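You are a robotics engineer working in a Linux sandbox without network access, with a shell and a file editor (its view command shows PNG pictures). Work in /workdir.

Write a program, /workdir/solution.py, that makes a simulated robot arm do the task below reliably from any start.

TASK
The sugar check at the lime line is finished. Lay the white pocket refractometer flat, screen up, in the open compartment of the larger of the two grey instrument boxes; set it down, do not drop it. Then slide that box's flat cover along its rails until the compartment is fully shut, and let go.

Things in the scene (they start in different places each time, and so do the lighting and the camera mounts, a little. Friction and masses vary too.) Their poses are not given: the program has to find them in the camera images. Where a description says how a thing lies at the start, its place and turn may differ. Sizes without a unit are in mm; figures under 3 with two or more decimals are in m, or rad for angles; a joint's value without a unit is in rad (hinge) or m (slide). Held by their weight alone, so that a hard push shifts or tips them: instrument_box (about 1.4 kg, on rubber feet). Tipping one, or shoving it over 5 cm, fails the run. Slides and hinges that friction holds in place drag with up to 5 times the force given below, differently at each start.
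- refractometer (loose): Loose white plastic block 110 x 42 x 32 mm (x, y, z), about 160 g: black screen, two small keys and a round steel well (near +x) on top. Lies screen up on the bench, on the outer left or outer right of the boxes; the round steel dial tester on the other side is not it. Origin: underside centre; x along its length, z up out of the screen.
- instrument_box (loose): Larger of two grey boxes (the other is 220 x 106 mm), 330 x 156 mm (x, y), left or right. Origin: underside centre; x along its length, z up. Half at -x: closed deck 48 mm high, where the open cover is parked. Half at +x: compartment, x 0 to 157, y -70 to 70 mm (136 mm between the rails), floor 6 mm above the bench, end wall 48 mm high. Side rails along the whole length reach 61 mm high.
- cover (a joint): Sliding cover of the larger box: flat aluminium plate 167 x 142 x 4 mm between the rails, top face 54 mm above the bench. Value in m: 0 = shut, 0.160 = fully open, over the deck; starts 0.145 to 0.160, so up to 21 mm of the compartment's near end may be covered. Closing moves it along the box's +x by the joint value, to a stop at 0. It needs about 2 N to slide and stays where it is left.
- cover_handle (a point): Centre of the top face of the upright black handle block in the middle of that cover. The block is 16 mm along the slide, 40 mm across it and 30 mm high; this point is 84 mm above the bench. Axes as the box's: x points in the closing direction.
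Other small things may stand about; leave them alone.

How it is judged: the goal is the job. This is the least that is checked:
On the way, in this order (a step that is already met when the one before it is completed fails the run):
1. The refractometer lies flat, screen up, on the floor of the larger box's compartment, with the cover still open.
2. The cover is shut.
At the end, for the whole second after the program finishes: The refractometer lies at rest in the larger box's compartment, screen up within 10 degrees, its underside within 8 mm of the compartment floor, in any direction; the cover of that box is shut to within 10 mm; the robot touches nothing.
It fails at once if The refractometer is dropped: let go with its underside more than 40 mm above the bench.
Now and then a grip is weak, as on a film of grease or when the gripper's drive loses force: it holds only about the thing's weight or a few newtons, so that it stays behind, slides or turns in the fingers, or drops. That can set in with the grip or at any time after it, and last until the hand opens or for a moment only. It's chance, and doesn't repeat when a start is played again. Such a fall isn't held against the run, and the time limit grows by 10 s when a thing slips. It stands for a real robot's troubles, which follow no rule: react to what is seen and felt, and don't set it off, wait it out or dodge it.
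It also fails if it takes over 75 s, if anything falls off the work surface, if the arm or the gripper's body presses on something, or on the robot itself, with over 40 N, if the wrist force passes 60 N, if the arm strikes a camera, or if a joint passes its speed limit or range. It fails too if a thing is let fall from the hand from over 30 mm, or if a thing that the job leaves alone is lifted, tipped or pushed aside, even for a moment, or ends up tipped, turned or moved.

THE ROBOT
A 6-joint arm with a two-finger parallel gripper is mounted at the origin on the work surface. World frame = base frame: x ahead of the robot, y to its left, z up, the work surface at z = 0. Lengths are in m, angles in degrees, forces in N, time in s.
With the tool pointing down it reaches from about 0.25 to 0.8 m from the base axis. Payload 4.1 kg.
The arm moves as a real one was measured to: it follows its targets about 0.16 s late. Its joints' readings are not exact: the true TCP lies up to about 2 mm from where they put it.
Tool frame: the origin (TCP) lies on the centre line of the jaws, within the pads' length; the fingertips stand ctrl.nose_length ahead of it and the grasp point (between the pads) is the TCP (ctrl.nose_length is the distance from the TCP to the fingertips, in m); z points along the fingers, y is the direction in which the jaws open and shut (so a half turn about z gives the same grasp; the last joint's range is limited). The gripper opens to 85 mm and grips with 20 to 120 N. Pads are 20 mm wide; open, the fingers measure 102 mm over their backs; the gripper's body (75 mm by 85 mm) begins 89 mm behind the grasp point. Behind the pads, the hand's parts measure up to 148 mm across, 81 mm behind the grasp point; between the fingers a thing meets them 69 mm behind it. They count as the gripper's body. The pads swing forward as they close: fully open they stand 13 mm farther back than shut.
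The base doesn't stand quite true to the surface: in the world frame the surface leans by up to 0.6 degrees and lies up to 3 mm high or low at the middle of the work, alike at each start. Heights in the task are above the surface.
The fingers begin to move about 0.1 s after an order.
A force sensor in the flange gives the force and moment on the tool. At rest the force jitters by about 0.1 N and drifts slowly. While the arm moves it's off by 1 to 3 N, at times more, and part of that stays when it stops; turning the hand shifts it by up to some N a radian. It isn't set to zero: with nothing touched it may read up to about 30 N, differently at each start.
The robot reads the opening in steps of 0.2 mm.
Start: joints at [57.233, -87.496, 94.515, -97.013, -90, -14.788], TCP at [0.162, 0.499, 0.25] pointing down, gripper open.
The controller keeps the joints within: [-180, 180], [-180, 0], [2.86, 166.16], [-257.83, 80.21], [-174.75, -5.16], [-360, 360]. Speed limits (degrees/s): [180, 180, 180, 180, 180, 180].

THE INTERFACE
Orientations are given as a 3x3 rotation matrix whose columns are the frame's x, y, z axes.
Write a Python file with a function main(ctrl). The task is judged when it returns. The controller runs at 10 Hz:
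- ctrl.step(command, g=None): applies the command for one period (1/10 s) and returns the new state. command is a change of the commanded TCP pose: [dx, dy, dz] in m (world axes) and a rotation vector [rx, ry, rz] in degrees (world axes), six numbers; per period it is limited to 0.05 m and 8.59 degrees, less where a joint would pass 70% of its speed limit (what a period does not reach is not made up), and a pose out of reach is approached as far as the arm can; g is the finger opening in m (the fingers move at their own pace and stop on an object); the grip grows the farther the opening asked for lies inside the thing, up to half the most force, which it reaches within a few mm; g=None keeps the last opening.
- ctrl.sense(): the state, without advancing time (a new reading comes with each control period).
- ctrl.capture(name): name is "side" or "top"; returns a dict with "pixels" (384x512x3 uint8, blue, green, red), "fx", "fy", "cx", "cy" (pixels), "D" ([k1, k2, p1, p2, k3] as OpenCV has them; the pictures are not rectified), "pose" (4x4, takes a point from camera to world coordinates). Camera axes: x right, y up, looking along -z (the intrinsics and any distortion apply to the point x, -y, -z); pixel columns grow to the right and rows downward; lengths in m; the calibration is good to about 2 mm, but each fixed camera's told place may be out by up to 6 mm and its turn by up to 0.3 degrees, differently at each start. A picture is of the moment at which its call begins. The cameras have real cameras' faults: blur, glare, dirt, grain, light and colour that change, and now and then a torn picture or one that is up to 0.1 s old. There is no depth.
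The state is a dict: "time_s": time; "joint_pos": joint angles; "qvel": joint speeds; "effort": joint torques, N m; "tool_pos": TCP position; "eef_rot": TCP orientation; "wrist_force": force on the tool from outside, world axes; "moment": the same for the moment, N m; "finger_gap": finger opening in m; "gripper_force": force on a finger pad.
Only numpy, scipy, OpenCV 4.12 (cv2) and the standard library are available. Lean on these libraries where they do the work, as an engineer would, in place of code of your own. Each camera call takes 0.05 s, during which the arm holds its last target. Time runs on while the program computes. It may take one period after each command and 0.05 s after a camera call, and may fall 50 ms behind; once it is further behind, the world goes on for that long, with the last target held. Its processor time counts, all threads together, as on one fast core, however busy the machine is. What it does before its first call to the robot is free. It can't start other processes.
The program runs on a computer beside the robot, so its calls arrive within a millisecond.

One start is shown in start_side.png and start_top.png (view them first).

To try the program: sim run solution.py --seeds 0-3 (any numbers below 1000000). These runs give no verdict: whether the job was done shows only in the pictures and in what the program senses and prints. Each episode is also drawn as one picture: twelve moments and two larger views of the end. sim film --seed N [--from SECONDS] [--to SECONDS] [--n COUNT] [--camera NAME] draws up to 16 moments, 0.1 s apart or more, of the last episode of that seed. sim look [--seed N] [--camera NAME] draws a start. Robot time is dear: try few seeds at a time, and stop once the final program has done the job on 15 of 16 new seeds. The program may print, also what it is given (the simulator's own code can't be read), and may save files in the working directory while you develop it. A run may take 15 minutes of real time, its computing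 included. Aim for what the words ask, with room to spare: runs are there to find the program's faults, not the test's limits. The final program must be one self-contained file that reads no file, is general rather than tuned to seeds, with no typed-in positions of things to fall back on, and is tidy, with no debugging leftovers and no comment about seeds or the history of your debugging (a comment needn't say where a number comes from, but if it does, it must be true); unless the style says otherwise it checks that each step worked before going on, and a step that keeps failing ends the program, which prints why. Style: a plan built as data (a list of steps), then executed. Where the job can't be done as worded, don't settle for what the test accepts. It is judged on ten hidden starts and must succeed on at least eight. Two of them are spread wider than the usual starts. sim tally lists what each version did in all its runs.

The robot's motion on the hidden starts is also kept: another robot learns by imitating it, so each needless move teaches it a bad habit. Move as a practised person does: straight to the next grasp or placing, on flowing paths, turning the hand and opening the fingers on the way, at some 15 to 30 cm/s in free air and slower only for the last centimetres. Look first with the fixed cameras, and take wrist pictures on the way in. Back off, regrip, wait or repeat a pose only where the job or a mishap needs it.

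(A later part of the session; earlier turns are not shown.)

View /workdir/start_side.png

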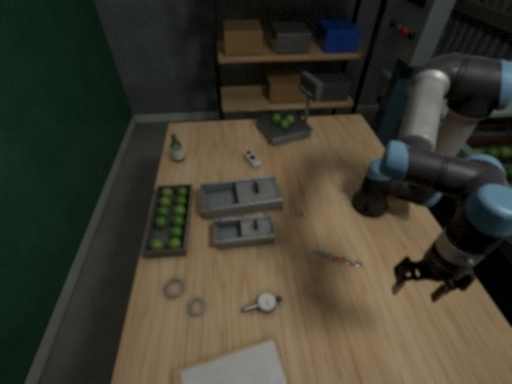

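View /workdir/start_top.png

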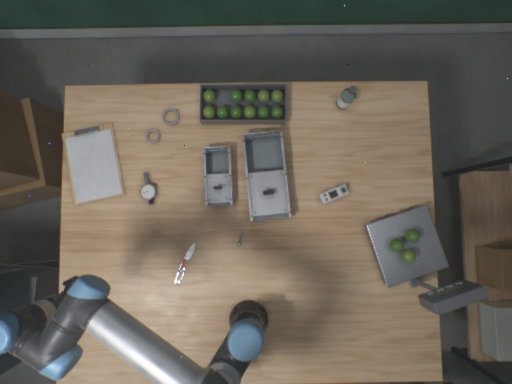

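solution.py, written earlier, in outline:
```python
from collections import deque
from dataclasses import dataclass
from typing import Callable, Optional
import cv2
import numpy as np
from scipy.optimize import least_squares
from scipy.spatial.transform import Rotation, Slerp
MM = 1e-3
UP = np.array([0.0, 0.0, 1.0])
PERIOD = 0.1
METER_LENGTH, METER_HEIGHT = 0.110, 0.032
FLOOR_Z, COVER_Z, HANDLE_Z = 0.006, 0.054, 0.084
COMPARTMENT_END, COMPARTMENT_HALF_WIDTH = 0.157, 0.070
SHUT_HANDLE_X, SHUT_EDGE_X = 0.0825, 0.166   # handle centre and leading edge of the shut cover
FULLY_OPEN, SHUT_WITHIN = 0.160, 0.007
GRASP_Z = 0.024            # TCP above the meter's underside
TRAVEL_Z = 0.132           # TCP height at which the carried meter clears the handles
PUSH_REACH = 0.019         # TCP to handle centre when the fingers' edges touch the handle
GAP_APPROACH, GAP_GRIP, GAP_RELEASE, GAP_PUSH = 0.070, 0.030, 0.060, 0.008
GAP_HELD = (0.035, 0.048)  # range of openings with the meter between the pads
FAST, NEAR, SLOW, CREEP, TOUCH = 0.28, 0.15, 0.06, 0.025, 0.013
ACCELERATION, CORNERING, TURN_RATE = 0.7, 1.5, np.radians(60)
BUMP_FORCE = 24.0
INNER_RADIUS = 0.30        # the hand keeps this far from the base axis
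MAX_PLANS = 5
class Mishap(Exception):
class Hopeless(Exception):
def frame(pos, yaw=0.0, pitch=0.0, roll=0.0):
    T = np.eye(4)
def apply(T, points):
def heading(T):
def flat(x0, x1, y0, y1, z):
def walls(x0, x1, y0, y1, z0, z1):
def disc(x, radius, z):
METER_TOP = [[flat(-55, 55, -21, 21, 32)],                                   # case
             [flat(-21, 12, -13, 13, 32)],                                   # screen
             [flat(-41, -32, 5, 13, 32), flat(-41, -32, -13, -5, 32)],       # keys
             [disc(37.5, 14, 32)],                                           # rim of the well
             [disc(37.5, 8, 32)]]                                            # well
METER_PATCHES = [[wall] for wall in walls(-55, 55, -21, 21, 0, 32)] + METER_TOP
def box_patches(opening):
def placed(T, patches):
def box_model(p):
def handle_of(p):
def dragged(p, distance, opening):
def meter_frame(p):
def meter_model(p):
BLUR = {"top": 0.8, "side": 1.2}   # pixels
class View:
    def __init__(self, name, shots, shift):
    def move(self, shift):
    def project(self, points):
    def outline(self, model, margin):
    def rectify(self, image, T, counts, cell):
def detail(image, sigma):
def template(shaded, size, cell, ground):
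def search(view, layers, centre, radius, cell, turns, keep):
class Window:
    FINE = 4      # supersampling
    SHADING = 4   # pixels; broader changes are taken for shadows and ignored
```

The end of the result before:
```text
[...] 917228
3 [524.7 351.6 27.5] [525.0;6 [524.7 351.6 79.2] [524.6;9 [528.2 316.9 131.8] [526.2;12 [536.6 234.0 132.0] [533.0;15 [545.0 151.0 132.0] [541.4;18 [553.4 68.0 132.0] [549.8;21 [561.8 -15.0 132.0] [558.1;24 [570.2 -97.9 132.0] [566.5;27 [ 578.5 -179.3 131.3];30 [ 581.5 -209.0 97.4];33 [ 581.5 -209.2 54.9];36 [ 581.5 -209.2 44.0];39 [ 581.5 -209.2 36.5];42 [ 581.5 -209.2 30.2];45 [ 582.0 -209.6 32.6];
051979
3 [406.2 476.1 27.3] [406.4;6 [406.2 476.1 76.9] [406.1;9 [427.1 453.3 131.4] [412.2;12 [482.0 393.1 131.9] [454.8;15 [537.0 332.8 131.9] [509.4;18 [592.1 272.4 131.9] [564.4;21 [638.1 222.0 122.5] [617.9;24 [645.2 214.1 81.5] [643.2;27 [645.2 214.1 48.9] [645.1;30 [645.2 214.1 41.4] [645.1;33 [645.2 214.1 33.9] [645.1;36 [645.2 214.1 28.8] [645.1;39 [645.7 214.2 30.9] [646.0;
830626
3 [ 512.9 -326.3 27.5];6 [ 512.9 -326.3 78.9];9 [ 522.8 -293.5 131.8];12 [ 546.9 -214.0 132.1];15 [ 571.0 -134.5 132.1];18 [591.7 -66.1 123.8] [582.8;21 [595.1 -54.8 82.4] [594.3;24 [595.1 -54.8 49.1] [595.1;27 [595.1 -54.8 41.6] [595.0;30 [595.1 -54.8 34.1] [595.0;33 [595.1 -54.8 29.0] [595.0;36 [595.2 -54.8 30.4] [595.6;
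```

```bash
cd /workdir; (cat solution.py wrap.txt inj.txt; echo 'DELAYS=[4];FIXED={475885:22,51979:15,830626:20}') > dev.py; sim run dev.py --seeds 2,8,9; cat > fall.py <<'E'
import pickle,cv2,sys
r=[]
for f in sys.argv[1:]:
    S=pickle.load(open('logs/%s.pkl'%f,'rb'))['shots']
    r.append(cv2.hconcat([cv2.resize([s for s in S if s[0]==n and s[1]['time_s']>4][0][2]['pixels'][100:300,120:360],None,fx=3,fy=3,interpolation=cv2.INTER_CUBIC) for n in('top','side')]))
cv2.imwrite('/tmp/a.png',cv2.vconcat(r))
E
python3 fall.py 475885 051979 830626
```

View /tmp/a.png

```text
seed 2: ran (15.33 s, 2.58 s of it while the program computed)
  peaks (forces smoothed over 0.04 s; joint_speed as a share of its limit): {'wrist_N': 8.2, 'joint_speed': 0.28}
  printed:
    INJECT 22 8.125 [ 0.59978894 -0.11275092  0.13185805]
    At 8.6 s, carry it into the compartment: the refractometer slipped out of the fingers.
    At 9.9 s, find the refractometer: the refractometer is not to be seen lying screen up.
    At 11.5 s, find the refractometer: the refractometer is not to be seen lying screen up.
    At 11.5 s, find the refractometer: the refractometer is not to be seen lying screen up.
    At 11.5 s, find the refractometer: the refractometer is not to be seen lying screen up.
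    Stopped: 5 plans failed, for the reasons above.
    logs/475885.pkl
seed 8: ran (11.96 s, 2.51 s of it while the program computed)
  peaks (forces smoothed over 0.04 s; joint_speed as a share of its limit): {'wrist_N': 9.05, 'joint_speed': 0.24}
  printed:
    INJECT 15 4.725 [0.50816051 0.36388769 0.1319049 ]
    At 5.2 s, carry it into the compartment: the refractometer slipped out of the fingers.
    At 6.5 s, find the refractometer: the refractometer is not to be seen lying screen up.
    At 8.3 s, find the refractometer: the refractometer is not to be seen lying screen up.
    At 8.3 s, find the refractometer: the refractometer is not to be seen lying screen up.
    At 8.3 s, find the refractometer: the refractometer is not to be seen lying screen up.
    Stopped: 5 plans failed, for the reasons above.
    logs/051979.pkl
seed 9: ran (15.27 s, 1.07 s of it while the program computed)
  peaks (forces smoothed over 0.04 s; joint_speed as a share of its limit): {'wrist_N': 40.42, 'joint_speed': 0.46}
  printed:
    INJECT 20 7.4833 [ 0.59088103 -0.06449498  0.11649192]
    At 8.0 s, carry it into the compartment: the refractometer slipped out of the fingers.
    Done: the refractometer is in the box and the cover is shut.
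    logs/830626.pkl
seed 2 drawn, picture: /workdir/pics/film_33_2.png
seed 8 drawn, picture: /workdir/pics/film_33_8.png
seed 9 drawn, picture: /workdir/pics/film_33_9.png
3 run
```

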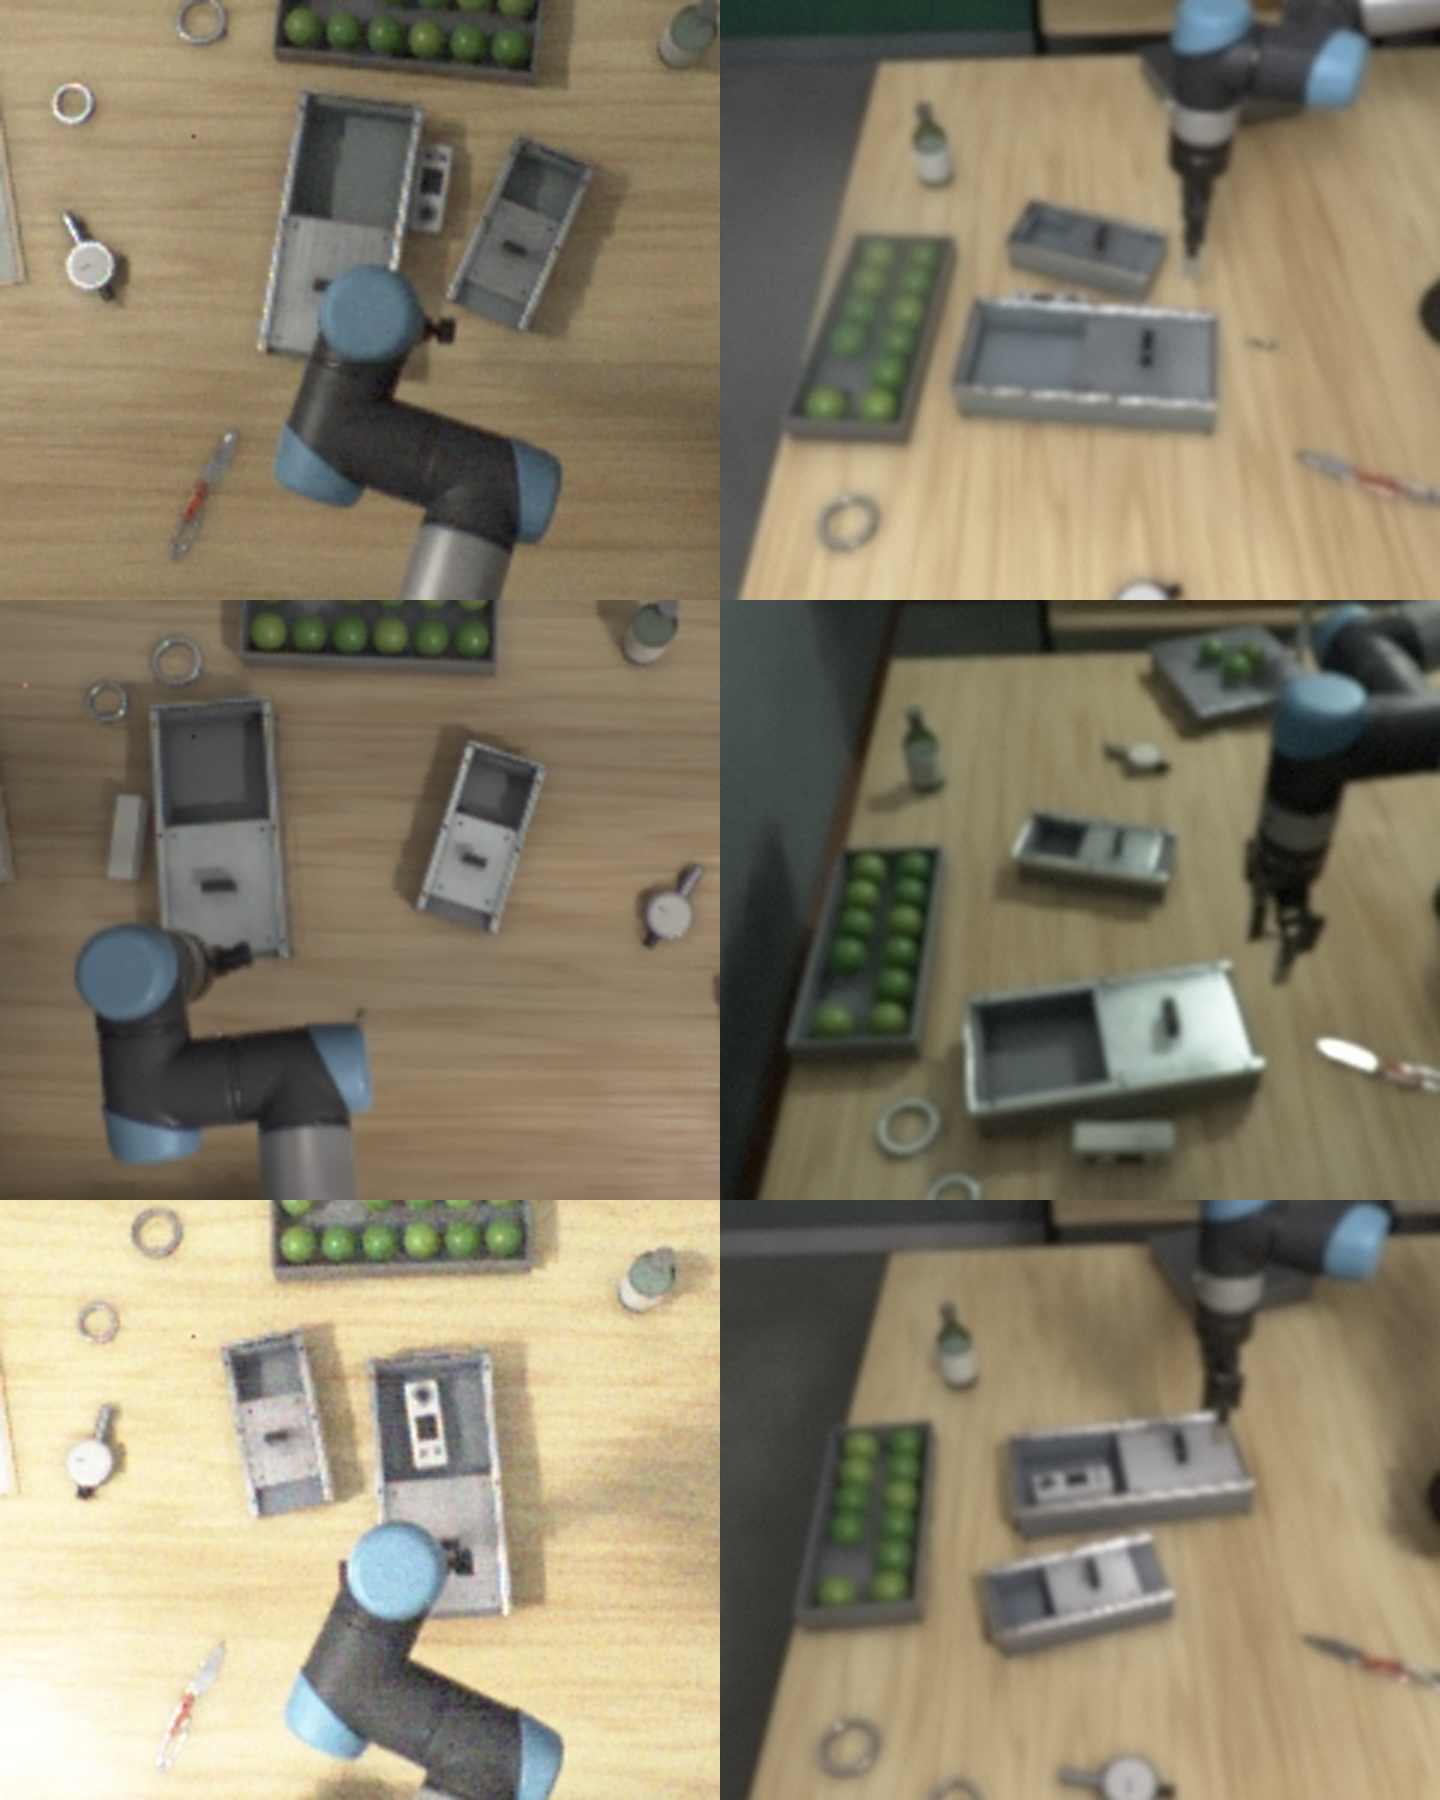

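```bash
cd /workdir; cat > t8.py <<'E'
from solution import *
import solution,pickle
class C:
    def capture(s,n): return s.cur[n]
f=solution.fit
np.set_printoptions(precision=3,suppress=True)
for n in ('475885','051979','830626','498202','098390','202154'):
    S=pickle.load(open('logs/%s.pkl'%n,'rb'))['shots'];c=C();g=lambda n,t:[s[2] for s in S if s[0]==n and s[1]['time_s']>t][0]
    c.cur={k:g(k,0) for k in('top','side')};sc=Scene(c);solution.fit=f;sc.survey()
    c.cur={k:g(k,4) for k in('top','side')};top=sc.view('top');print(n)
    def h(w,m,s,st):
        r=f(w,m,s,st);print('   ',len(w),r[0],'%.2f %.2f'%(r[1],likeness(top,r[0])));return r
    solution.fit=h
    try: sc.find_meter();print(sc.stowed)
    except Mishap as e: print(e)
E
OMP_NUM_THREADS=1 python3 t8.py
```

```text
475885
    1 [ 0.62  -0.04   0.032  2.97   0.     0.   ] 0.73 0.28
    1 [0.195 0.634 0.032 4.74  0.    0.   ] -14.07 0.11
    1 [0.189 0.615 0.032 1.582 0.    0.   ] 0.11 -0.46
    1 [0.734 0.422 0.032 5.978 0.    0.   ] 0.37 0.32
    1 [0.728 0.433 0.032 1.697 0.    0.   ] 0.30 0.42
    1 [0.727 0.428 0.032 3.693 0.    0.   ] 0.35 0.41
    2 [ 0.721  0.427  0.043  1.731 -0.045  0.701] 0.48 0.27
    2 [0.719 0.426 0.046 1.753 0.004 0.841] 0.50 0.25
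    2 [0.713 0.41  0.082 1.555 0.489 0.006] 0.51 0.13
    2 [0.71  0.408 0.089 1.594 0.443 0.511] 0.48 0.04
the refractometer is not to be seen lying screen up
051979
    1 [ 0.158 -0.132  0.032  4.738  0.     0.   ] 0.34 0.44
    1 [ 0.158 -0.133  0.032  1.603  0.     0.   ] 0.39 0.44
    1 [ 0.531 -0.126  0.032  4.349  0.     0.   ] 0.78 0.36
    1 [ 0.656 -0.135  0.032  2.937  0.     0.   ] 0.80 -0.09
    1 [0.874 0.214 0.032 3.176 0.    0.   ] 0.90 0.11
    1 [0.321 0.185 0.032 4.853 0.    0.   ] 0.51 0.52
    2 [ 0.323  0.192  0.021  4.831 -0.127 -0.116] 0.55 0.48
    2 [ 0.326  0.182  0.056  4.821 -0.166 -0.108] 0.45 0.48
    2 [ 0.329  0.174  0.104  4.871 -0.217 -0.093] 0.52 0.49
    2 [ 0.329  0.17   0.106  4.853 -0.047 -0.109] 0.42 0.50
the refractometer is not to be seen lying screen up
830626
    1 [ 0.594 -0.045  0.032  0.15   0.     0.   ] 0.79 0.92
    1 [ 0.592 -0.045  0.032  3.293  0.     0.   ] 0.56 0.70
    1 [0.297 0.306 0.032 4.735 0.    0.   ] -1.67 0.60
    1 [ 0.622 -0.005  0.032  4.934  0.     0.   ] 0.30 0.48
    1 [0.297 0.313 0.032 1.571 0.    0.   ] -2.33 0.55
    1 [ 0.413 -0.094  0.032  2.944  0.     0.   ] 0.43 0.29
    2 [ 0.592 -0.046  0.04   0.153 -0.048 -0.073] 0.79 0.91
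    2 [ 0.592 -0.046  0.04   0.154 -0.041 -0.067] 0.80 0.91
    2 [ 0.59  -0.046  0.055  0.15   0.007 -0.162] 0.76 0.91
    2 [ 0.586 -0.047  0.086  0.147  0.144 -0.082] 0.72 0.88
True
498202
    1 [0.077 0.629 0.032 1.465 0.    0.   ] -25.40 -0.05
    1 [0.078 0.628 0.032 4.594 0.    0.   ] -25.52 -0.01
    1 [0.713 0.396 0.032 5.425 0.    0.   ] 0.37 0.31
    1 [0.653 0.192 0.032 1.817 0.    0.   ] 0.60 -0.33
    1 [0.715 0.409 0.032 2.094 0.    0.   ] 0.25 0.43
    1 [0.657 0.18  0.032 5.065 0.    0.   ] 0.46 -0.09
    2 [0.713 0.407 0.036 2.033 0.059 0.047] 0.39 0.43
    2 [ 0.707  0.399  0.044  2.117 -0.337  0.175] 0.51 0.19
    2 [ 0.699  0.392  0.063  2.218 -0.526  0.307] 0.64 0.18
    2 [ 0.69   0.38   0.094  2.152 -0.4    0.346] 0.68 0.23
the refractometer is not to be seen lying screen up
098390
    1 [0.5   0.263 0.032 3.348 0.    0.   ] 0.81 0.92
    1 [0.501 0.262 0.032 0.205 0.    0.   ] 0.54 0.62
    1 [0.144 0.354 0.032 4.784 0.    0.   ] 0.62 0.50
    1 [0.51  0.151 0.032 4.93  0.    0.   ] 0.82 0.40
    1 [0.476 0.222 0.032 1.908 0.    0.   ] 0.53 0.53
    1 [0.691 0.377 0.032 4.468 0.    0.   ] 0.41 0.36
    2 [ 0.5    0.26   0.041  3.351 -0.049  0.076] 0.75 0.90
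    2 [ 0.5    0.26   0.041  3.352 -0.035  0.084] 0.76 0.90
    2 [ 0.499  0.257  0.052  3.368 -0.108  0.051] 0.67 0.90
    2 [ 0.497  0.246  0.089  3.356 -0.093 -0.174] 0.56 0.78
False
202154
    1 [0.487 0.324 0.032 2.487 0.    0.   ] 0.79 0.83
    1 [-0.07   0.351  0.032  1.452  0.     0.   ] -2.62 0.14
    1 [-0.07   0.349  0.032  4.624  0.     0.   ] -2.47 0.20
    1 [0.487 0.322 0.032 5.627 0.    0.   ] 0.67 0.49
    1 [ 0.314 -0.494  0.032  3.445  0.     0.   ] 0.85 0.53
    1 [0.715 0.394 0.032 3.142 0.    0.   ] 0.30 0.43
    2 [ 0.487  0.323  0.033  2.496 -0.047  0.096] 0.82 0.82
    2 [ 0.487  0.323  0.035  2.502 -0.038  0.15 ] 0.81 0.83
    2 [ 0.485  0.311  0.072  2.509 -0.06   0.166] 0.41 0.78
    2 [0.484 0.307 0.088 2.483 0.058 0.204] 0.40 0.80
False
```

```bash
cd /workdir; cat > t9.py <<'E'
from solution import *
import pickle,glob
ds=[pickle.load(open(f,'rb'))['top'][0] for f in sorted(glob.glob('data/c*.pkl'))]
LS={f:pickle.load(open(f,'rb'))['shots'] for f in sorted(glob.glob('logs/*.pkl'))}
ds+=[S[0][2] for S in LS.values()]
ds+=[dict(ds[0],pixels=cv2.imread(f)) for f in sorted(glob.glob('data/look_*_top.png'))[8:]]
ds+=[[s[2] for s in S if s[0]=='top' and s[1]['time_s']>4][0] for f,S in LS.items() if f[5:11] not in('051979','498202','475885')]
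cell=.0035;pat=meter_template(cell); well=template([(METER_TOP[3][0], 0)], (0.126, 0.056), cell, 1) > 0.7
def meas(v,p):
    pl=v.rectify(v.pixels[...,0],frame(p[:3],*p[3:]),pat.shape[::-1],cell);r=[likeness(v,p)]
    for k in (2,3):
        for sg in (1.5,2.5):
            c=np.s_[k:-k,k:-k];r.append(np.corrcoef(detail(pl[c].copy(),sg)[well[c]],detail(pat[c].copy(),sg)[well[c]])[0,1])
    return np.nan_to_num(r)
def cands(d):
    v=View('top',[d],np.zeros(3))
    hits=search(v,[(detail(v.pixels[...,0],2.3),detail(pat,2.5))],[.5,0,.032],.7,cell,18,6)
    return [(p,meas(v,p)) for p,_ in (fit_level_meter(v,*h) for h in hits)]
np.set_printoptions(precision=2,suppress=True)
T,F=[],[]
for d in ds:
    R=cands(d);b=max(R,key=lambda r:r[1][0]);T.append(b[1]);F.append(np.max([r for p,r in R if np.linalg.norm(p[:2]-b[0][:2])>.03],0))
print(np.min(T,0),np.max(F,0))
for p,r in cands([s[2] for s in LS['logs/475885.pkl'] if s[0]=='top' and s[1]['time_s']>4][0])[:2]: print(p,r)
E
OMP_NUM_THREADS=1 python3 t9.py
```

```text
[0.8  0.52 0.51 0.54 0.61] [0.64 0.71 0.76 0.78 0.77]
[ 0.62 -0.04  0.03  2.98  0.    0.  ] [0.06 0.49 0.65 0.59 0.68]
[0.2  0.6  0.03 1.55 0.   0.  ] [0.54 0.11 0.18 0.22 0.31]
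```

```bash
cd /workdir; sed -i 's/is not to be seen lying screen up/is not to be seen lying free and screen up/' solution.py; awk 'length>115{print FILENAME": "FNR" "length}' solution.py; grep -n "print(" solution.py; sed -n 1,50p solution.py; sed -n '/^class Arm/,/^def plan_place/p' solution.py; sim run solution.py --seeds 200-207
```

```text
752:            print(f"At {arm.state['time_s']:.1f} s, {mishap}.")
756:            print(f"Stopped: {reason}.")
759:            print("Done: the refractometer is in the box and the cover is shut.")
761:    print(f"Stopped: {MAX_PLANS} plans failed, for the reasons above.")
"""Lay the refractometer in the larger instrument box, then slide the box's cover shut.

The scene is measured with the two fixed cameras, a plan (a list of steps) is built from it and
then executed. Each step checks its own outcome. After a mishap the robot looks again and builds
a new plan from what it sees. Lengths are in m and angles in rad unless marked otherwise.
"""
from collections import deque
from dataclasses import dataclass
from typing import Callable, Optional

import cv2
import numpy as np
from scipy.optimize import least_squares
from scipy.spatial.transform import Rotation, Slerp

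MM = 1e-3
UP = np.array([0.0, 0.0, 1.0])
PERIOD = 0.1

# The things, in their own frames. The refractometer is called "meter" below.
METER_LENGTH, METER_HEIGHT = 0.110, 0.032
FLOOR_Z, COVER_Z, HANDLE_Z = 0.006, 0.054, 0.084
COMPARTMENT_END, COMPARTMENT_HALF_WIDTH = 0.157, 0.070
SHUT_HANDLE_X, SHUT_EDGE_X = 0.0825, 0.166   # handle centre and leading edge of the shut cover
FULLY_OPEN, SHUT_WITHIN = 0.160, 0.007

# The hand.
GRASP_Z = 0.024            # TCP above the meter's underside
TRAVEL_Z = 0.132           # TCP height at which the carried meter clears the handles
PUSH_REACH = 0.019         # TCP to handle centre when the fingers' edges touch the handle
GAP_APPROACH, GAP_GRIP, GAP_RELEASE, GAP_PUSH = 0.070, 0.030, 0.060, 0.008
GAP_HELD = (0.035, 0.048)  # range of openings with the meter between the pads

FAST, NEAR, SLOW, CREEP, TOUCH = 0.28, 0.15, 0.06, 0.025, 0.013
ACCELERATION, CORNERING, TURN_RATE = 0.7, 1.5, np.radians(60)
BUMP_FORCE = 24.0
INNER_RADIUS = 0.30        # the hand keeps this far from the base axis
MAX_PLANS = 5


class Mishap(Exception):
    """A step did not work; a new plan may help."""


class Hopeless(Exception):
    """The job cannot be carried on."""


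# ---------------------------------------------------------------- models of the things
# A model is a list of patches, each a list of polygons of one colour, in painting order.
class Arm:
    """Keeps the commanded pose and the latest readings."""

    def __init__(self, ctrl):
        self.ctrl = ctrl
        self.state = ctrl.sense()
        self.pos = np.array(self.state["tool_pos"])
        self.rot = Rotation.from_matrix(self.state["eef_rot"])
        self.forces = deque([self.state["wrist_force"]], maxlen=6)
        self.gripping = False

    def step(self, pos=None, rot=None, gap=None):
        pos = self.pos if pos is None else pos
        rot = self.rot if rot is None else rot
        turn = (rot * self.rot.inv()).as_rotvec(degrees=True)
        self.forces.append(self.state["wrist_force"])
        self.state = self.ctrl.step(np.r_[pos - self.pos, turn], gap)
        self.pos, self.rot = pos, rot

    def halt(self, back=0.0):
        """Take the target back to where the hand is, which eases a contact."""
        self.step(self.state["tool_pos"] + back)

    def new_force(self):
        """The force against that of the last moments, which leaves out the sensor's drift."""
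        return self.state["wrist_force"] - np.median(self.forces, axis=0)

    def holds_meter(self):
        return self.gripping and GAP_HELD[0] < self.state["finger_gap"] < GAP_HELD[1]

    def check_hold(self):
        if self.gripping and not self.holds_meter():
            self.gripping = False
            if self.pos[2] < self.state["tool_pos"][2]:   # do not come down on top of it
                self.halt(0.005 * UP)
            raise Mishap("the refractometer slipped out of the fingers")


# ---------------------------------------------------------------- steps

@dataclass
class Move:
    """Follow a path; give up on a bump or on losing the meter."""
    name: str
    vias: list
    end_speed: float = 0.0

    def run(self, arm):
        for target in trajectory(arm.pos, arm.rot, self.vias, self.end_speed):
            arm.step(*target)
            force = arm.new_force()
            if np.linalg.norm(force) > BUMP_FORCE:
                arm.halt(0.005 * force / np.linalg.norm(force))
                raise Mishap("the hand bumped into something")
            arm.check_hold()


@dataclass
class Feel:
    """Creep to where a contact is expected, and up to beyond past it, until it is felt."""
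    name: str
    expected: np.ndarray
    beyond: float
    force: float

    def run(self, arm):
        left = np.linalg.norm(self.expected - arm.pos)
        direction = (self.expected - arm.pos) / left
        while left > -self.beyond:
            left -= PERIOD * (CREEP if left > 0.003 else TOUCH)
            arm.step(self.expected - left * direction)
            if -arm.new_force() @ direction > self.force:
                arm.halt(-0.5 * MM * direction)
                return
            arm.check_hold()
        raise Mishap("no contact was felt")


@dataclass
class Grip:
    name: str

    def run(self, arm):
        for _ in range(12):
            before = arm.state["finger_gap"]
            arm.step(gap=GAP_GRIP)
            if before < GAP_HELD[1] and abs(arm.state["finger_gap"] - before) < 0.5 * MM:
                break
        arm.gripping = True
        if not arm.holds_meter():
            arm.gripping = False
            Release("let go", GAP_APPROACH).run(arm)
            raise Mishap("the fingers did not close on the refractometer")


@dataclass
class Release:
    name: str
    gap: float

    def run(self, arm):
        arm.gripping = False
        for _ in range(12):
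            arm.step(gap=self.gap)
            if arm.state["finger_gap"] > self.gap - 0.009:
                return
        raise Mishap("the fingers did not open")


@dataclass
class Check:
    """Ask a camera; a second picture is taken if the first one says no."""
    name: str
    test: Callable[[], bool]

    def run(self, arm):
        if not (self.test() or self.test()):
            raise Mishap("the camera does not confirm it")


@dataclass
class Look:
    name: str
    measure: Callable[[], None]

    def run(self, arm):
        self.measure()


# ---------------------------------------------------------------- plans

def hand_over(T, near):
    """The hand pointing down frame T's z axis, jaws along its y axis, by the lesser turn from near."""
    options = [Rotation.from_matrix(T[:3, :3]) * Rotation.from_euler(axis, np.pi) for axis in "xy"]
    return min(options, key=lambda rot: (rot * near.inv()).magnitude())


def at_height(pos, z):
    return np.r_[pos[:2], z]


def round_base(pos, rot, via):
    """An extra via, if the straight way from pos and rot to via passes too near the arm's base."""
    way = via.pos - pos
    share = np.clip(-(pos[:2] @ way[:2]) / max(way[:2] @ way[:2], 1e-9), 0, 1)
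    nearest = pos + share * way
    radius = np.linalg.norm(nearest[:2])
    if radius > INNER_RADIUS - 0.01 or not 0.1 < share < 0.9:
        return []
    outside = at_height(nearest * (INNER_RADIUS + 0.02) / radius, nearest[2])
    return [Via(outside, Slerp([0, 1], Rotation.concatenate([rot, via.rot]))(share), via.speed, via.gap, 0.2)]


def plan_pick(scene, start_pos, start_rot):
    """Steps to grip the meter, and the hand's pose after them."""
    pos, rot = apply(scene.meter, GRASP_Z * UP), hand_over(scene.meter, start_rot)
    normal = scene.meter[:3, 2]
    if normal[2] < np.cos(np.radians(50)):
        raise Hopeless("the refractometer lies too steeply to be gripped")
    # A meter that has fallen elsewhere may lie close to other things: open less, and creep.
    gap, last, speed = (GAP_RELEASE, 0.045, CREEP) if scene.strayed else (GAP_APPROACH, 0.015, SLOW)
    over = Via(pos + normal * max((TRAVEL_Z - pos[2]) / normal[2], 0.075), rot, FAST, gap, 0.05)
    vias = [*round_base(start_pos, start_rot, over), over,
            Via(pos + last * normal, rot, NEAR), Via(pos, rot, speed)]
    return [Move("reach for the refractometer", vias), Grip("grip the refractometer")], pos, rot


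def plan_place(goal, pos, rot):
seed 200: ran (13.11 s, 0.51 s of it while the program computed)
  peaks (forces smoothed over 0.04 s; joint_speed as a share of its limit): {'wrist_N': 29.05, 'joint_speed': 0.21}
  printed:
    Done: the refractometer is in the box and the cover is shut.
seed 201: ran (13.12 s, 0.42 s of it while the program computed)
  peaks (forces smoothed over 0.04 s; joint_speed as a share of its limit): {'wrist_N': 22.65, 'joint_speed': 0.44}
  printed:
    Done: the refractometer is in the box and the cover is shut.
seed 202: ran (21.5 s, 1.0 s of it while the program computed)
  peaks (forces smoothed over 0.04 s; joint_speed as a share of its limit): {'wrist_N': 17.38, 'joint_speed': 0.31}
  printed:
    At 6.2 s, carry it into the compartment: the refractometer slipped out of the fingers.
    Done: the refractometer is in the box and the cover is shut.
seed 203: ran (18.34 s, 0.94 s of it while the program computed)
  peaks (forces smoothed over 0.04 s; joint_speed as a share of its limit): {'wrist_N': 20.36, 'joint_speed': 0.41}
  printed:
    At 4.2 s, carry it into the compartment: the refractometer slipped out of the fingers.
    Done: the refractometer is in the box and the cover is shut.
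seed 204: ran (13.24 s, 0.54 s of it while the program computed)
  peaks (forces smoothed over 0.04 s; joint_speed as a share of its limit): {'wrist_N': 21.7, 'joint_speed': 0.24}
  printed:
    Done: the refractometer is in the box and the cover is shut.
seed 205: ran (13.16 s, 0.46 s of it while the program computed)
  peaks (forces smoothed over 0.04 s; joint_speed as a share of its limit): {'wrist_N': 29.79, 'joint_speed': 0.3}
  printed:
    Done: the refractometer is in the box and the cover is shut.
seed 206: ran (14.28 s, 0.48 s of it while the program computed)
  peaks (forces smoothed over 0.04 s; joint_speed as a share of its limit): {'wrist_N': 23.94, 'joint_speed': 0.47}
  printed:
    Done: the refractometer is in the box and the cover is shut.
seed 207: ran (16.21 s, 0.61 s of it while the program computed)
  peaks (forces smoothed over 0.04 s; joint_speed as a share of its limit): {'wrist_N': 27.03, 'joint_speed': 0.39}
  printed:
    Done: the refractometer is in the box and the cover is shut.
seed 200 drawn, picture: /workdir/pics/film_41_200.png
seed 201 drawn, picture: /workdir/pics/film_41_201.png
seed 202 drawn, picture: /workdir/pics/film_41_202.png
seed 203 drawn, picture: /workdir/pics/film_41_203.png
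seed 204 drawn, picture: /workdir/pics/film_41_204.png
seed 205 drawn, picture: /workdir/pics/film_41_205.png
seed 206 drawn, picture: /workdir/pics/film_41_206.png
seed 207 drawn, picture: /workdir/pics/film_41_207.png
8 run
```

```bash
cd /workdir; sim film --seed 202 --from 5.3 --to 6.8 --n 16; cat > ends.py <<'E'
import cv2,sys
r=[cv2.imread(f)[740:1010] for f in sys.argv[1:]]
r=[cv2.hconcat([i[:,110:460],i[:,740:1090]]) for i in r]
cv2.imwrite('/tmp/a.png',cv2.vconcat([cv2.hconcat(r[i:i+2]) for i in range(0,len(r),2)]))
E
python3 ends.py pics/film_41_20?.png; ls -t pics | head -2
```

View /workdir/pics/film_41_202.png

View /tmp/a.png

```text
picture: /workdir/pics/part_0_202.png
part_0_202.png
film_41_207.png
```

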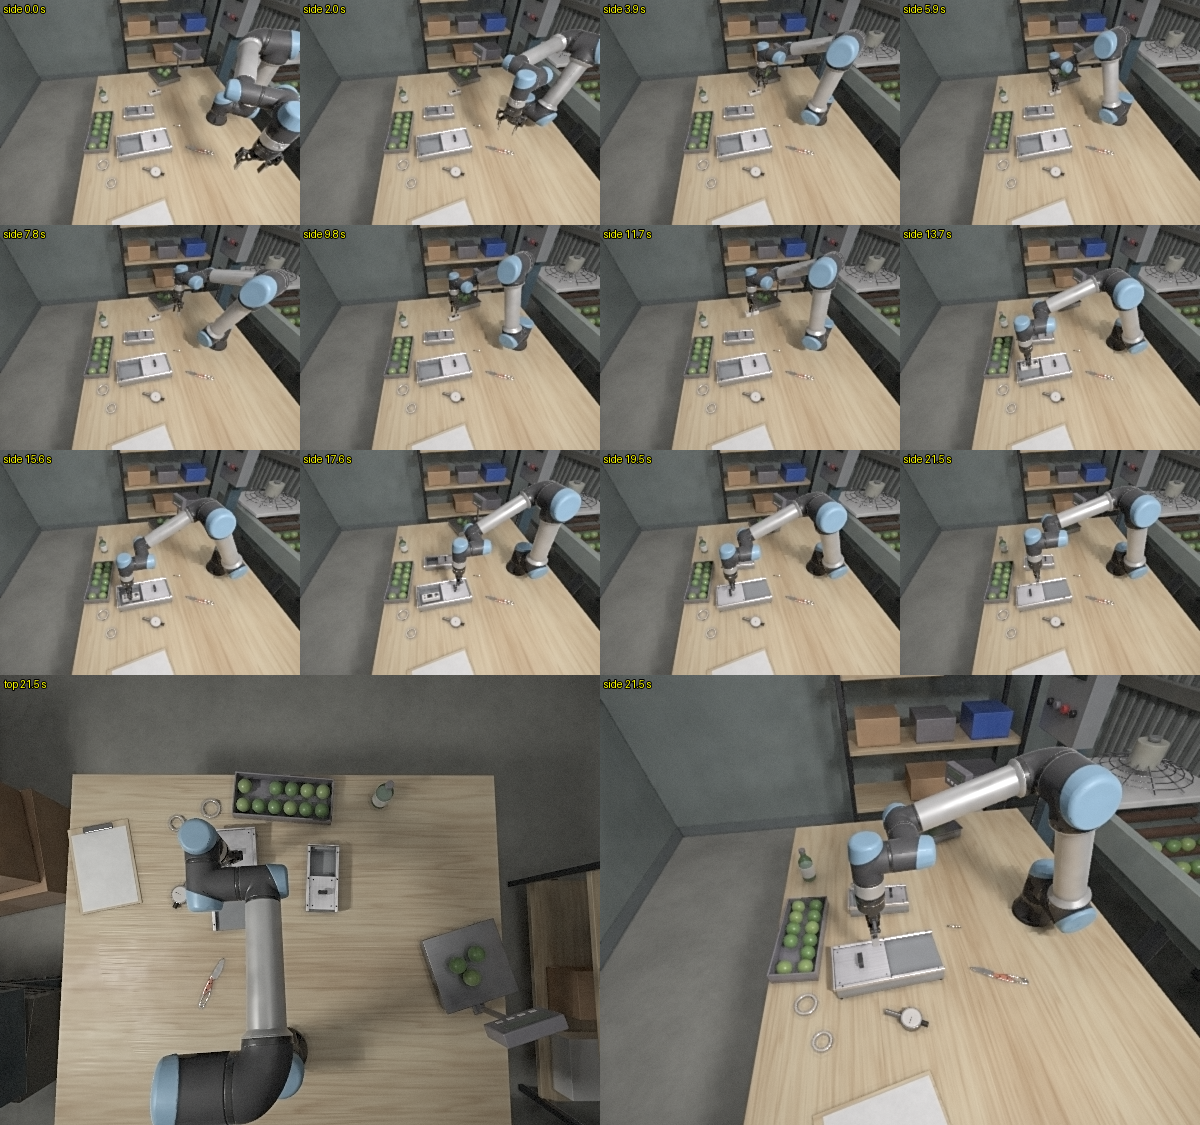

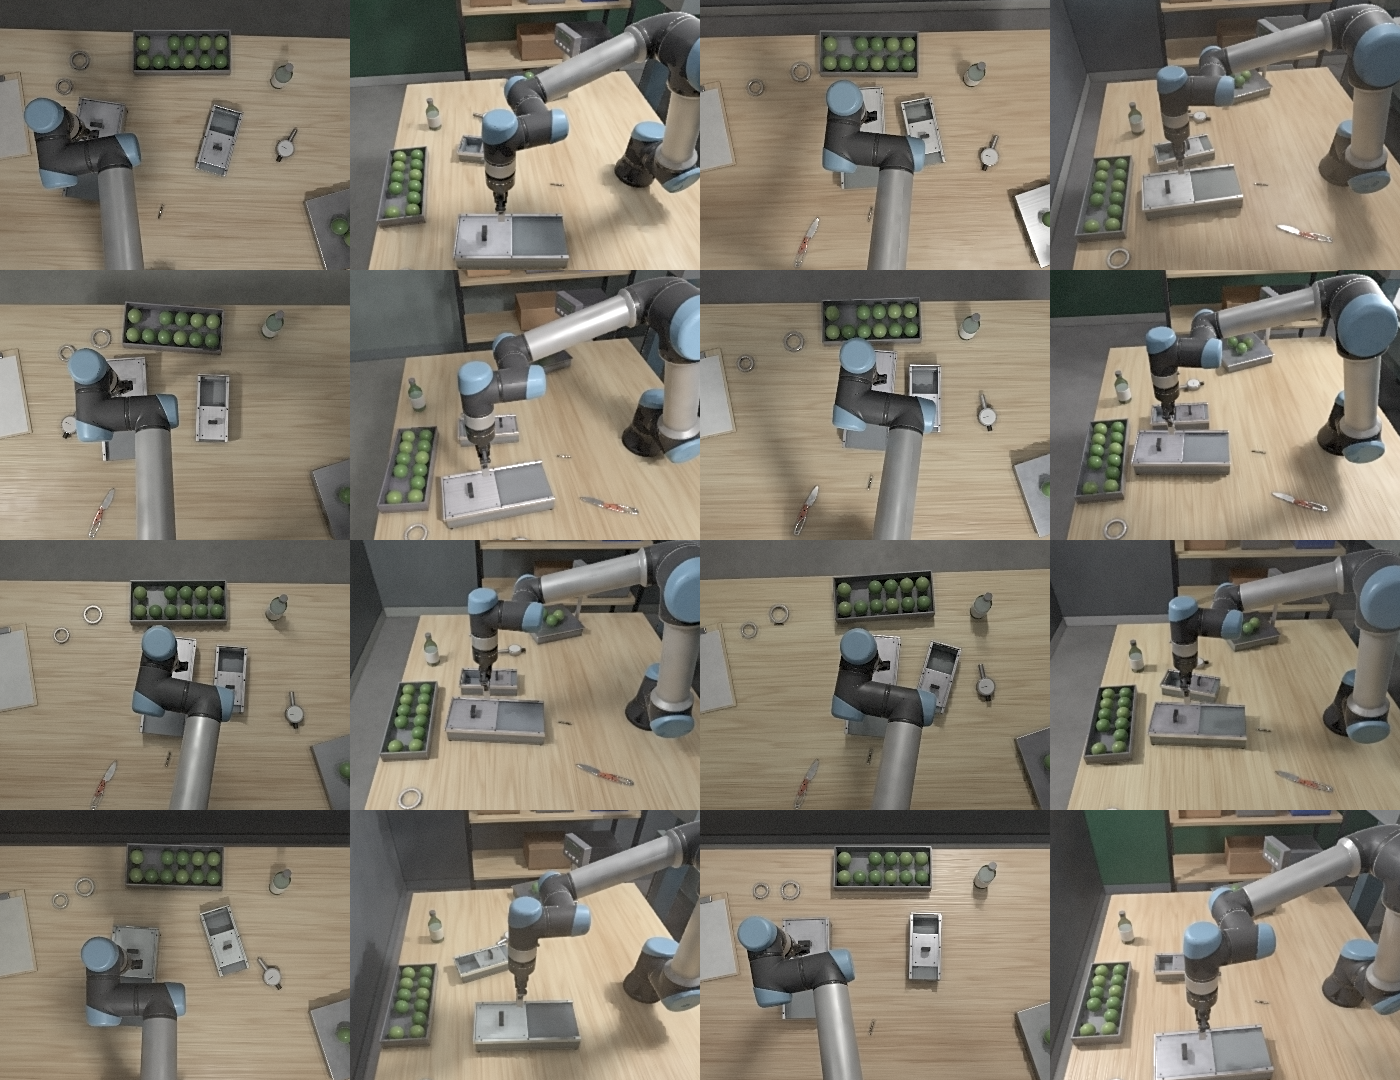

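```bash
cd /workdir; sim run solution.py --seeds 208-215; python3 ends.py $(ls pics/film_*_20[89].png pics/film_*_21?.png)
```

View /tmp/a.png

```text
seed 208: ran (16.04 s, 0.54 s of it while the program computed)
  peaks (forces smoothed over 0.04 s; joint_speed as a share of its limit): {'wrist_N': 31.67, 'joint_speed': 0.31}
  printed:
    Done: the refractometer is in the box and the cover is shut.
seed 209: ran (14.68 s, 0.48 s of it while the program computed)
  peaks (forces smoothed over 0.04 s; joint_speed as a share of its limit): {'wrist_N': 25.78, 'joint_speed': 0.41}
  printed:
    Done: the refractometer is in the box and the cover is shut.
seed 210: ran (14.8 s, 0.5 s of it while the program computed)
  peaks (forces smoothed over 0.04 s; joint_speed as a share of its limit): {'wrist_N': 20.42, 'joint_speed': 0.24}
  printed:
    Done: the refractometer is in the box and the cover is shut.
seed 211: ran (17.41 s, 0.51 s of it while the program computed)
  peaks (forces smoothed over 0.04 s; joint_speed as a share of its limit): {'wrist_N': 28.56, 'joint_speed': 0.38}
  printed:
    Done: the refractometer is in the box and the cover is shut.
seed 212: ran (13.68 s, 0.48 s of it while the program computed)
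  peaks (forces smoothed over 0.04 s; joint_speed as a share of its limit): {'wrist_N': 24.73, 'joint_speed': 0.4}
  printed:
    Done: the refractometer is in the box and the cover is shut.
seed 213: ran (14.02 s, 0.52 s of it while the program computed)
  peaks (forces smoothed over 0.04 s; joint_speed as a share of its limit): {'wrist_N': 26.9, 'joint_speed': 0.23}
  printed:
    Done: the refractometer is in the box and the cover is shut.
seed 214: ran (12.9 s, 0.5 s of it while the program computed)
  peaks (forces smoothed over 0.04 s; joint_speed as a share of its limit): {'wrist_N': 18.47, 'joint_speed': 0.26}
  printed:
    Done: the refractometer is in the box and the cover is shut.
seed 215: ran (12.76 s, 0.56 s of it while the program computed)
  peaks (forces smoothed over 0.04 s; joint_speed as a share of its limit): {'wrist_N': 21.38, 'joint_speed': 0.23}
  printed:
    Done: the refractometer is in the box and the cover is shut.
seed 208 drawn, picture: /workdir/pics/film_49_208.png
seed 209 drawn, picture: /workdir/pics/film_49_209.png
seed 210 drawn, picture: /workdir/pics/film_49_210.png
seed 211 drawn, picture: /workdir/pics/film_49_211.png
seed 212 drawn, picture: /workdir/pics/film_49_212.png
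seed 213 drawn, picture: /workdir/pics/film_49_213.png
seed 214 drawn, picture: /workdir/pics/film_49_214.png
seed 215 drawn, picture: /workdir/pics/film_49_215.png
8 run
```

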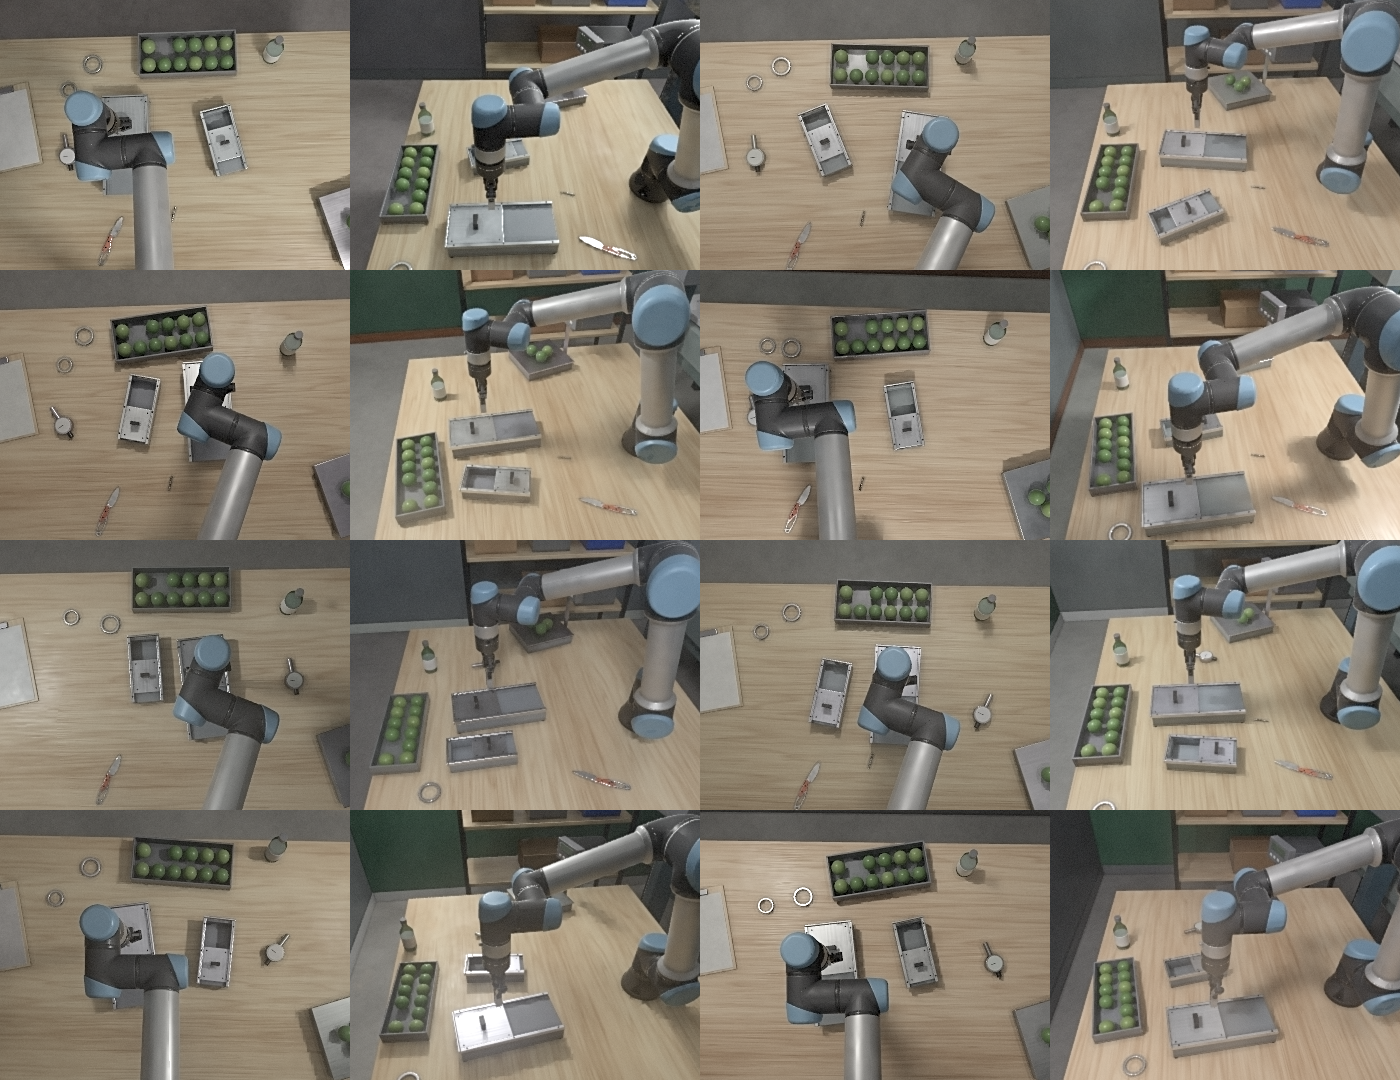

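```bash
cd /workdir; sim tally | tail -30; mkdir -p dev; mv t?.py cap.py v.py vis.py exp.py proto.py dev.py ends.py fall.py show.py shots.py inj.txt wrap.txt data logs dev/; rm -rf __pycache__; ls
```

View /workdir/pics/film_41_203.png

```text
version 1, cap.py: 2 runs, on seeds 0-1; peak wrist force 0 N, highest fall 0 mm, largest shift of a thing to be left alone 0 mm
version 2, cap.py: 8 runs, on seeds 100-107; peak wrist force 0 N, highest fall 0 mm, largest shift of a thing to be left alone 0 mm
version 3, dev.py: 1 runs, on seeds 0; peak wrist force 0 N, highest fall 0 mm, largest shift of a thing to be left alone 0 mm
version 4, dev.py: 1 runs, on seeds 0; peak wrist force 17 N, highest fall 0 mm, largest shift of a thing to be left alone 0 mm
version 5, dev.py: 4 runs, on seeds 1-4; peak wrist force 42 N, highest fall 0 mm, largest shift of a thing to be left alone 0 mm
version 6, dev.py: 6 runs, on seeds 5-10; peak wrist force 27 N, highest fall 0 mm, largest shift of a thing to be left alone 0 mm
version 7, dev.py: 5 runs, on seeds 7,11-14; peak wrist force 29 N, highest fall 0 mm, largest shift of a thing to be left alone 0 mm
version 8, dev.py: 3 runs, on seeds 7,13-14; peak wrist force 23 N, highest fall 36 mm, largest shift of a thing to be left alone 0 mm
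version 9, dev.py: 3 runs, on seeds 2,8-9; peak wrist force 40 N, highest fall 83 mm, largest shift of a thing to be left alone 0 mm
version 10, solution.py as it stands: 16 runs, on seeds 200-215; peak wrist force 32 N, highest fall 6 mm, largest shift of a thing to be left alone 0 mm
dev
pics
solution.py
start_side.png
start_top.png
```

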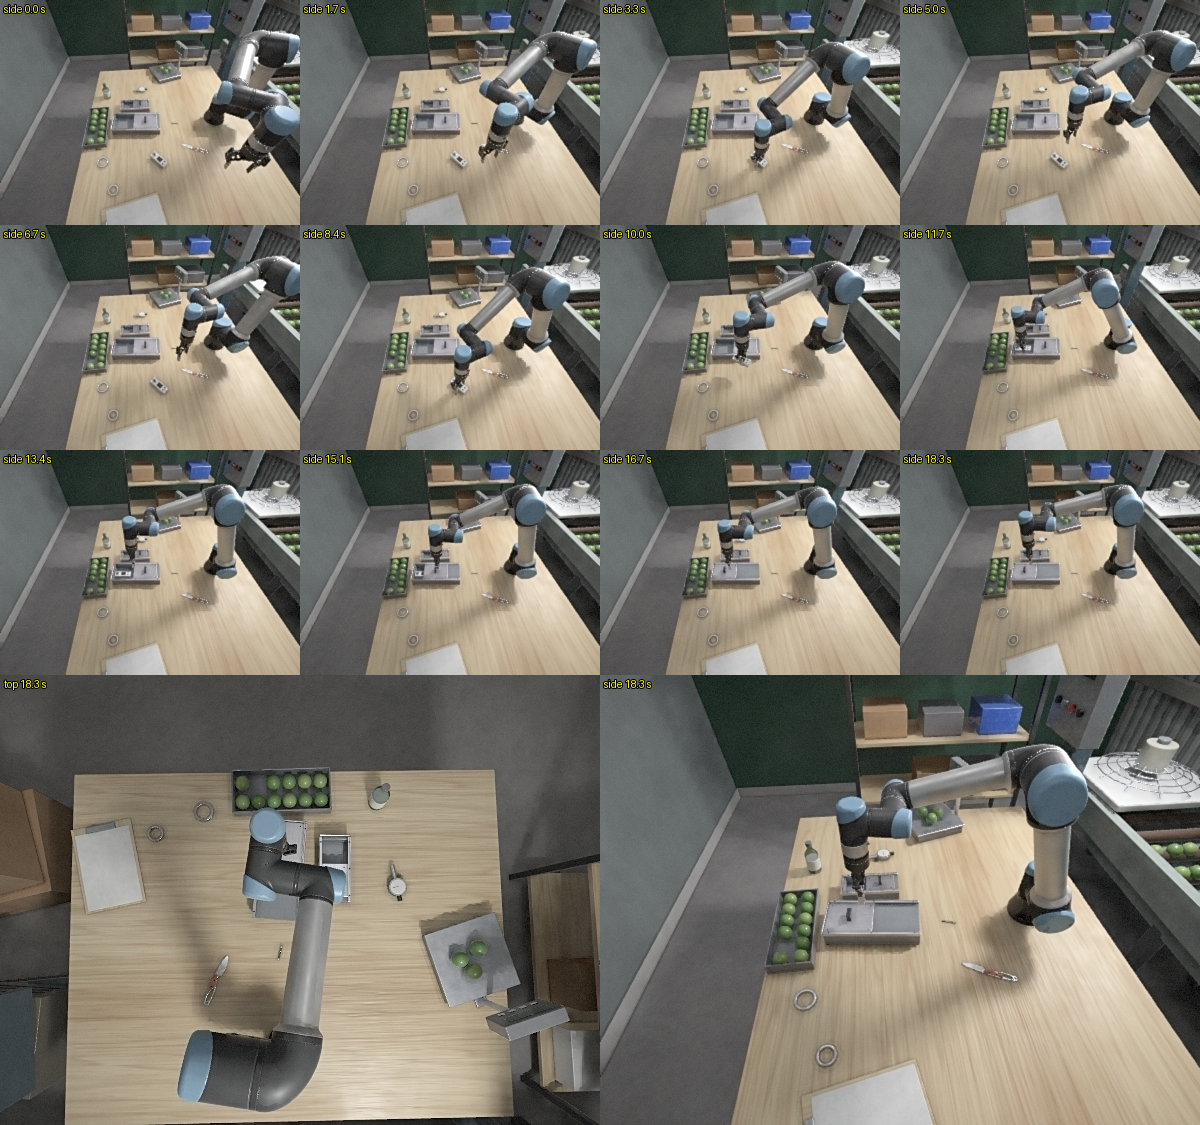

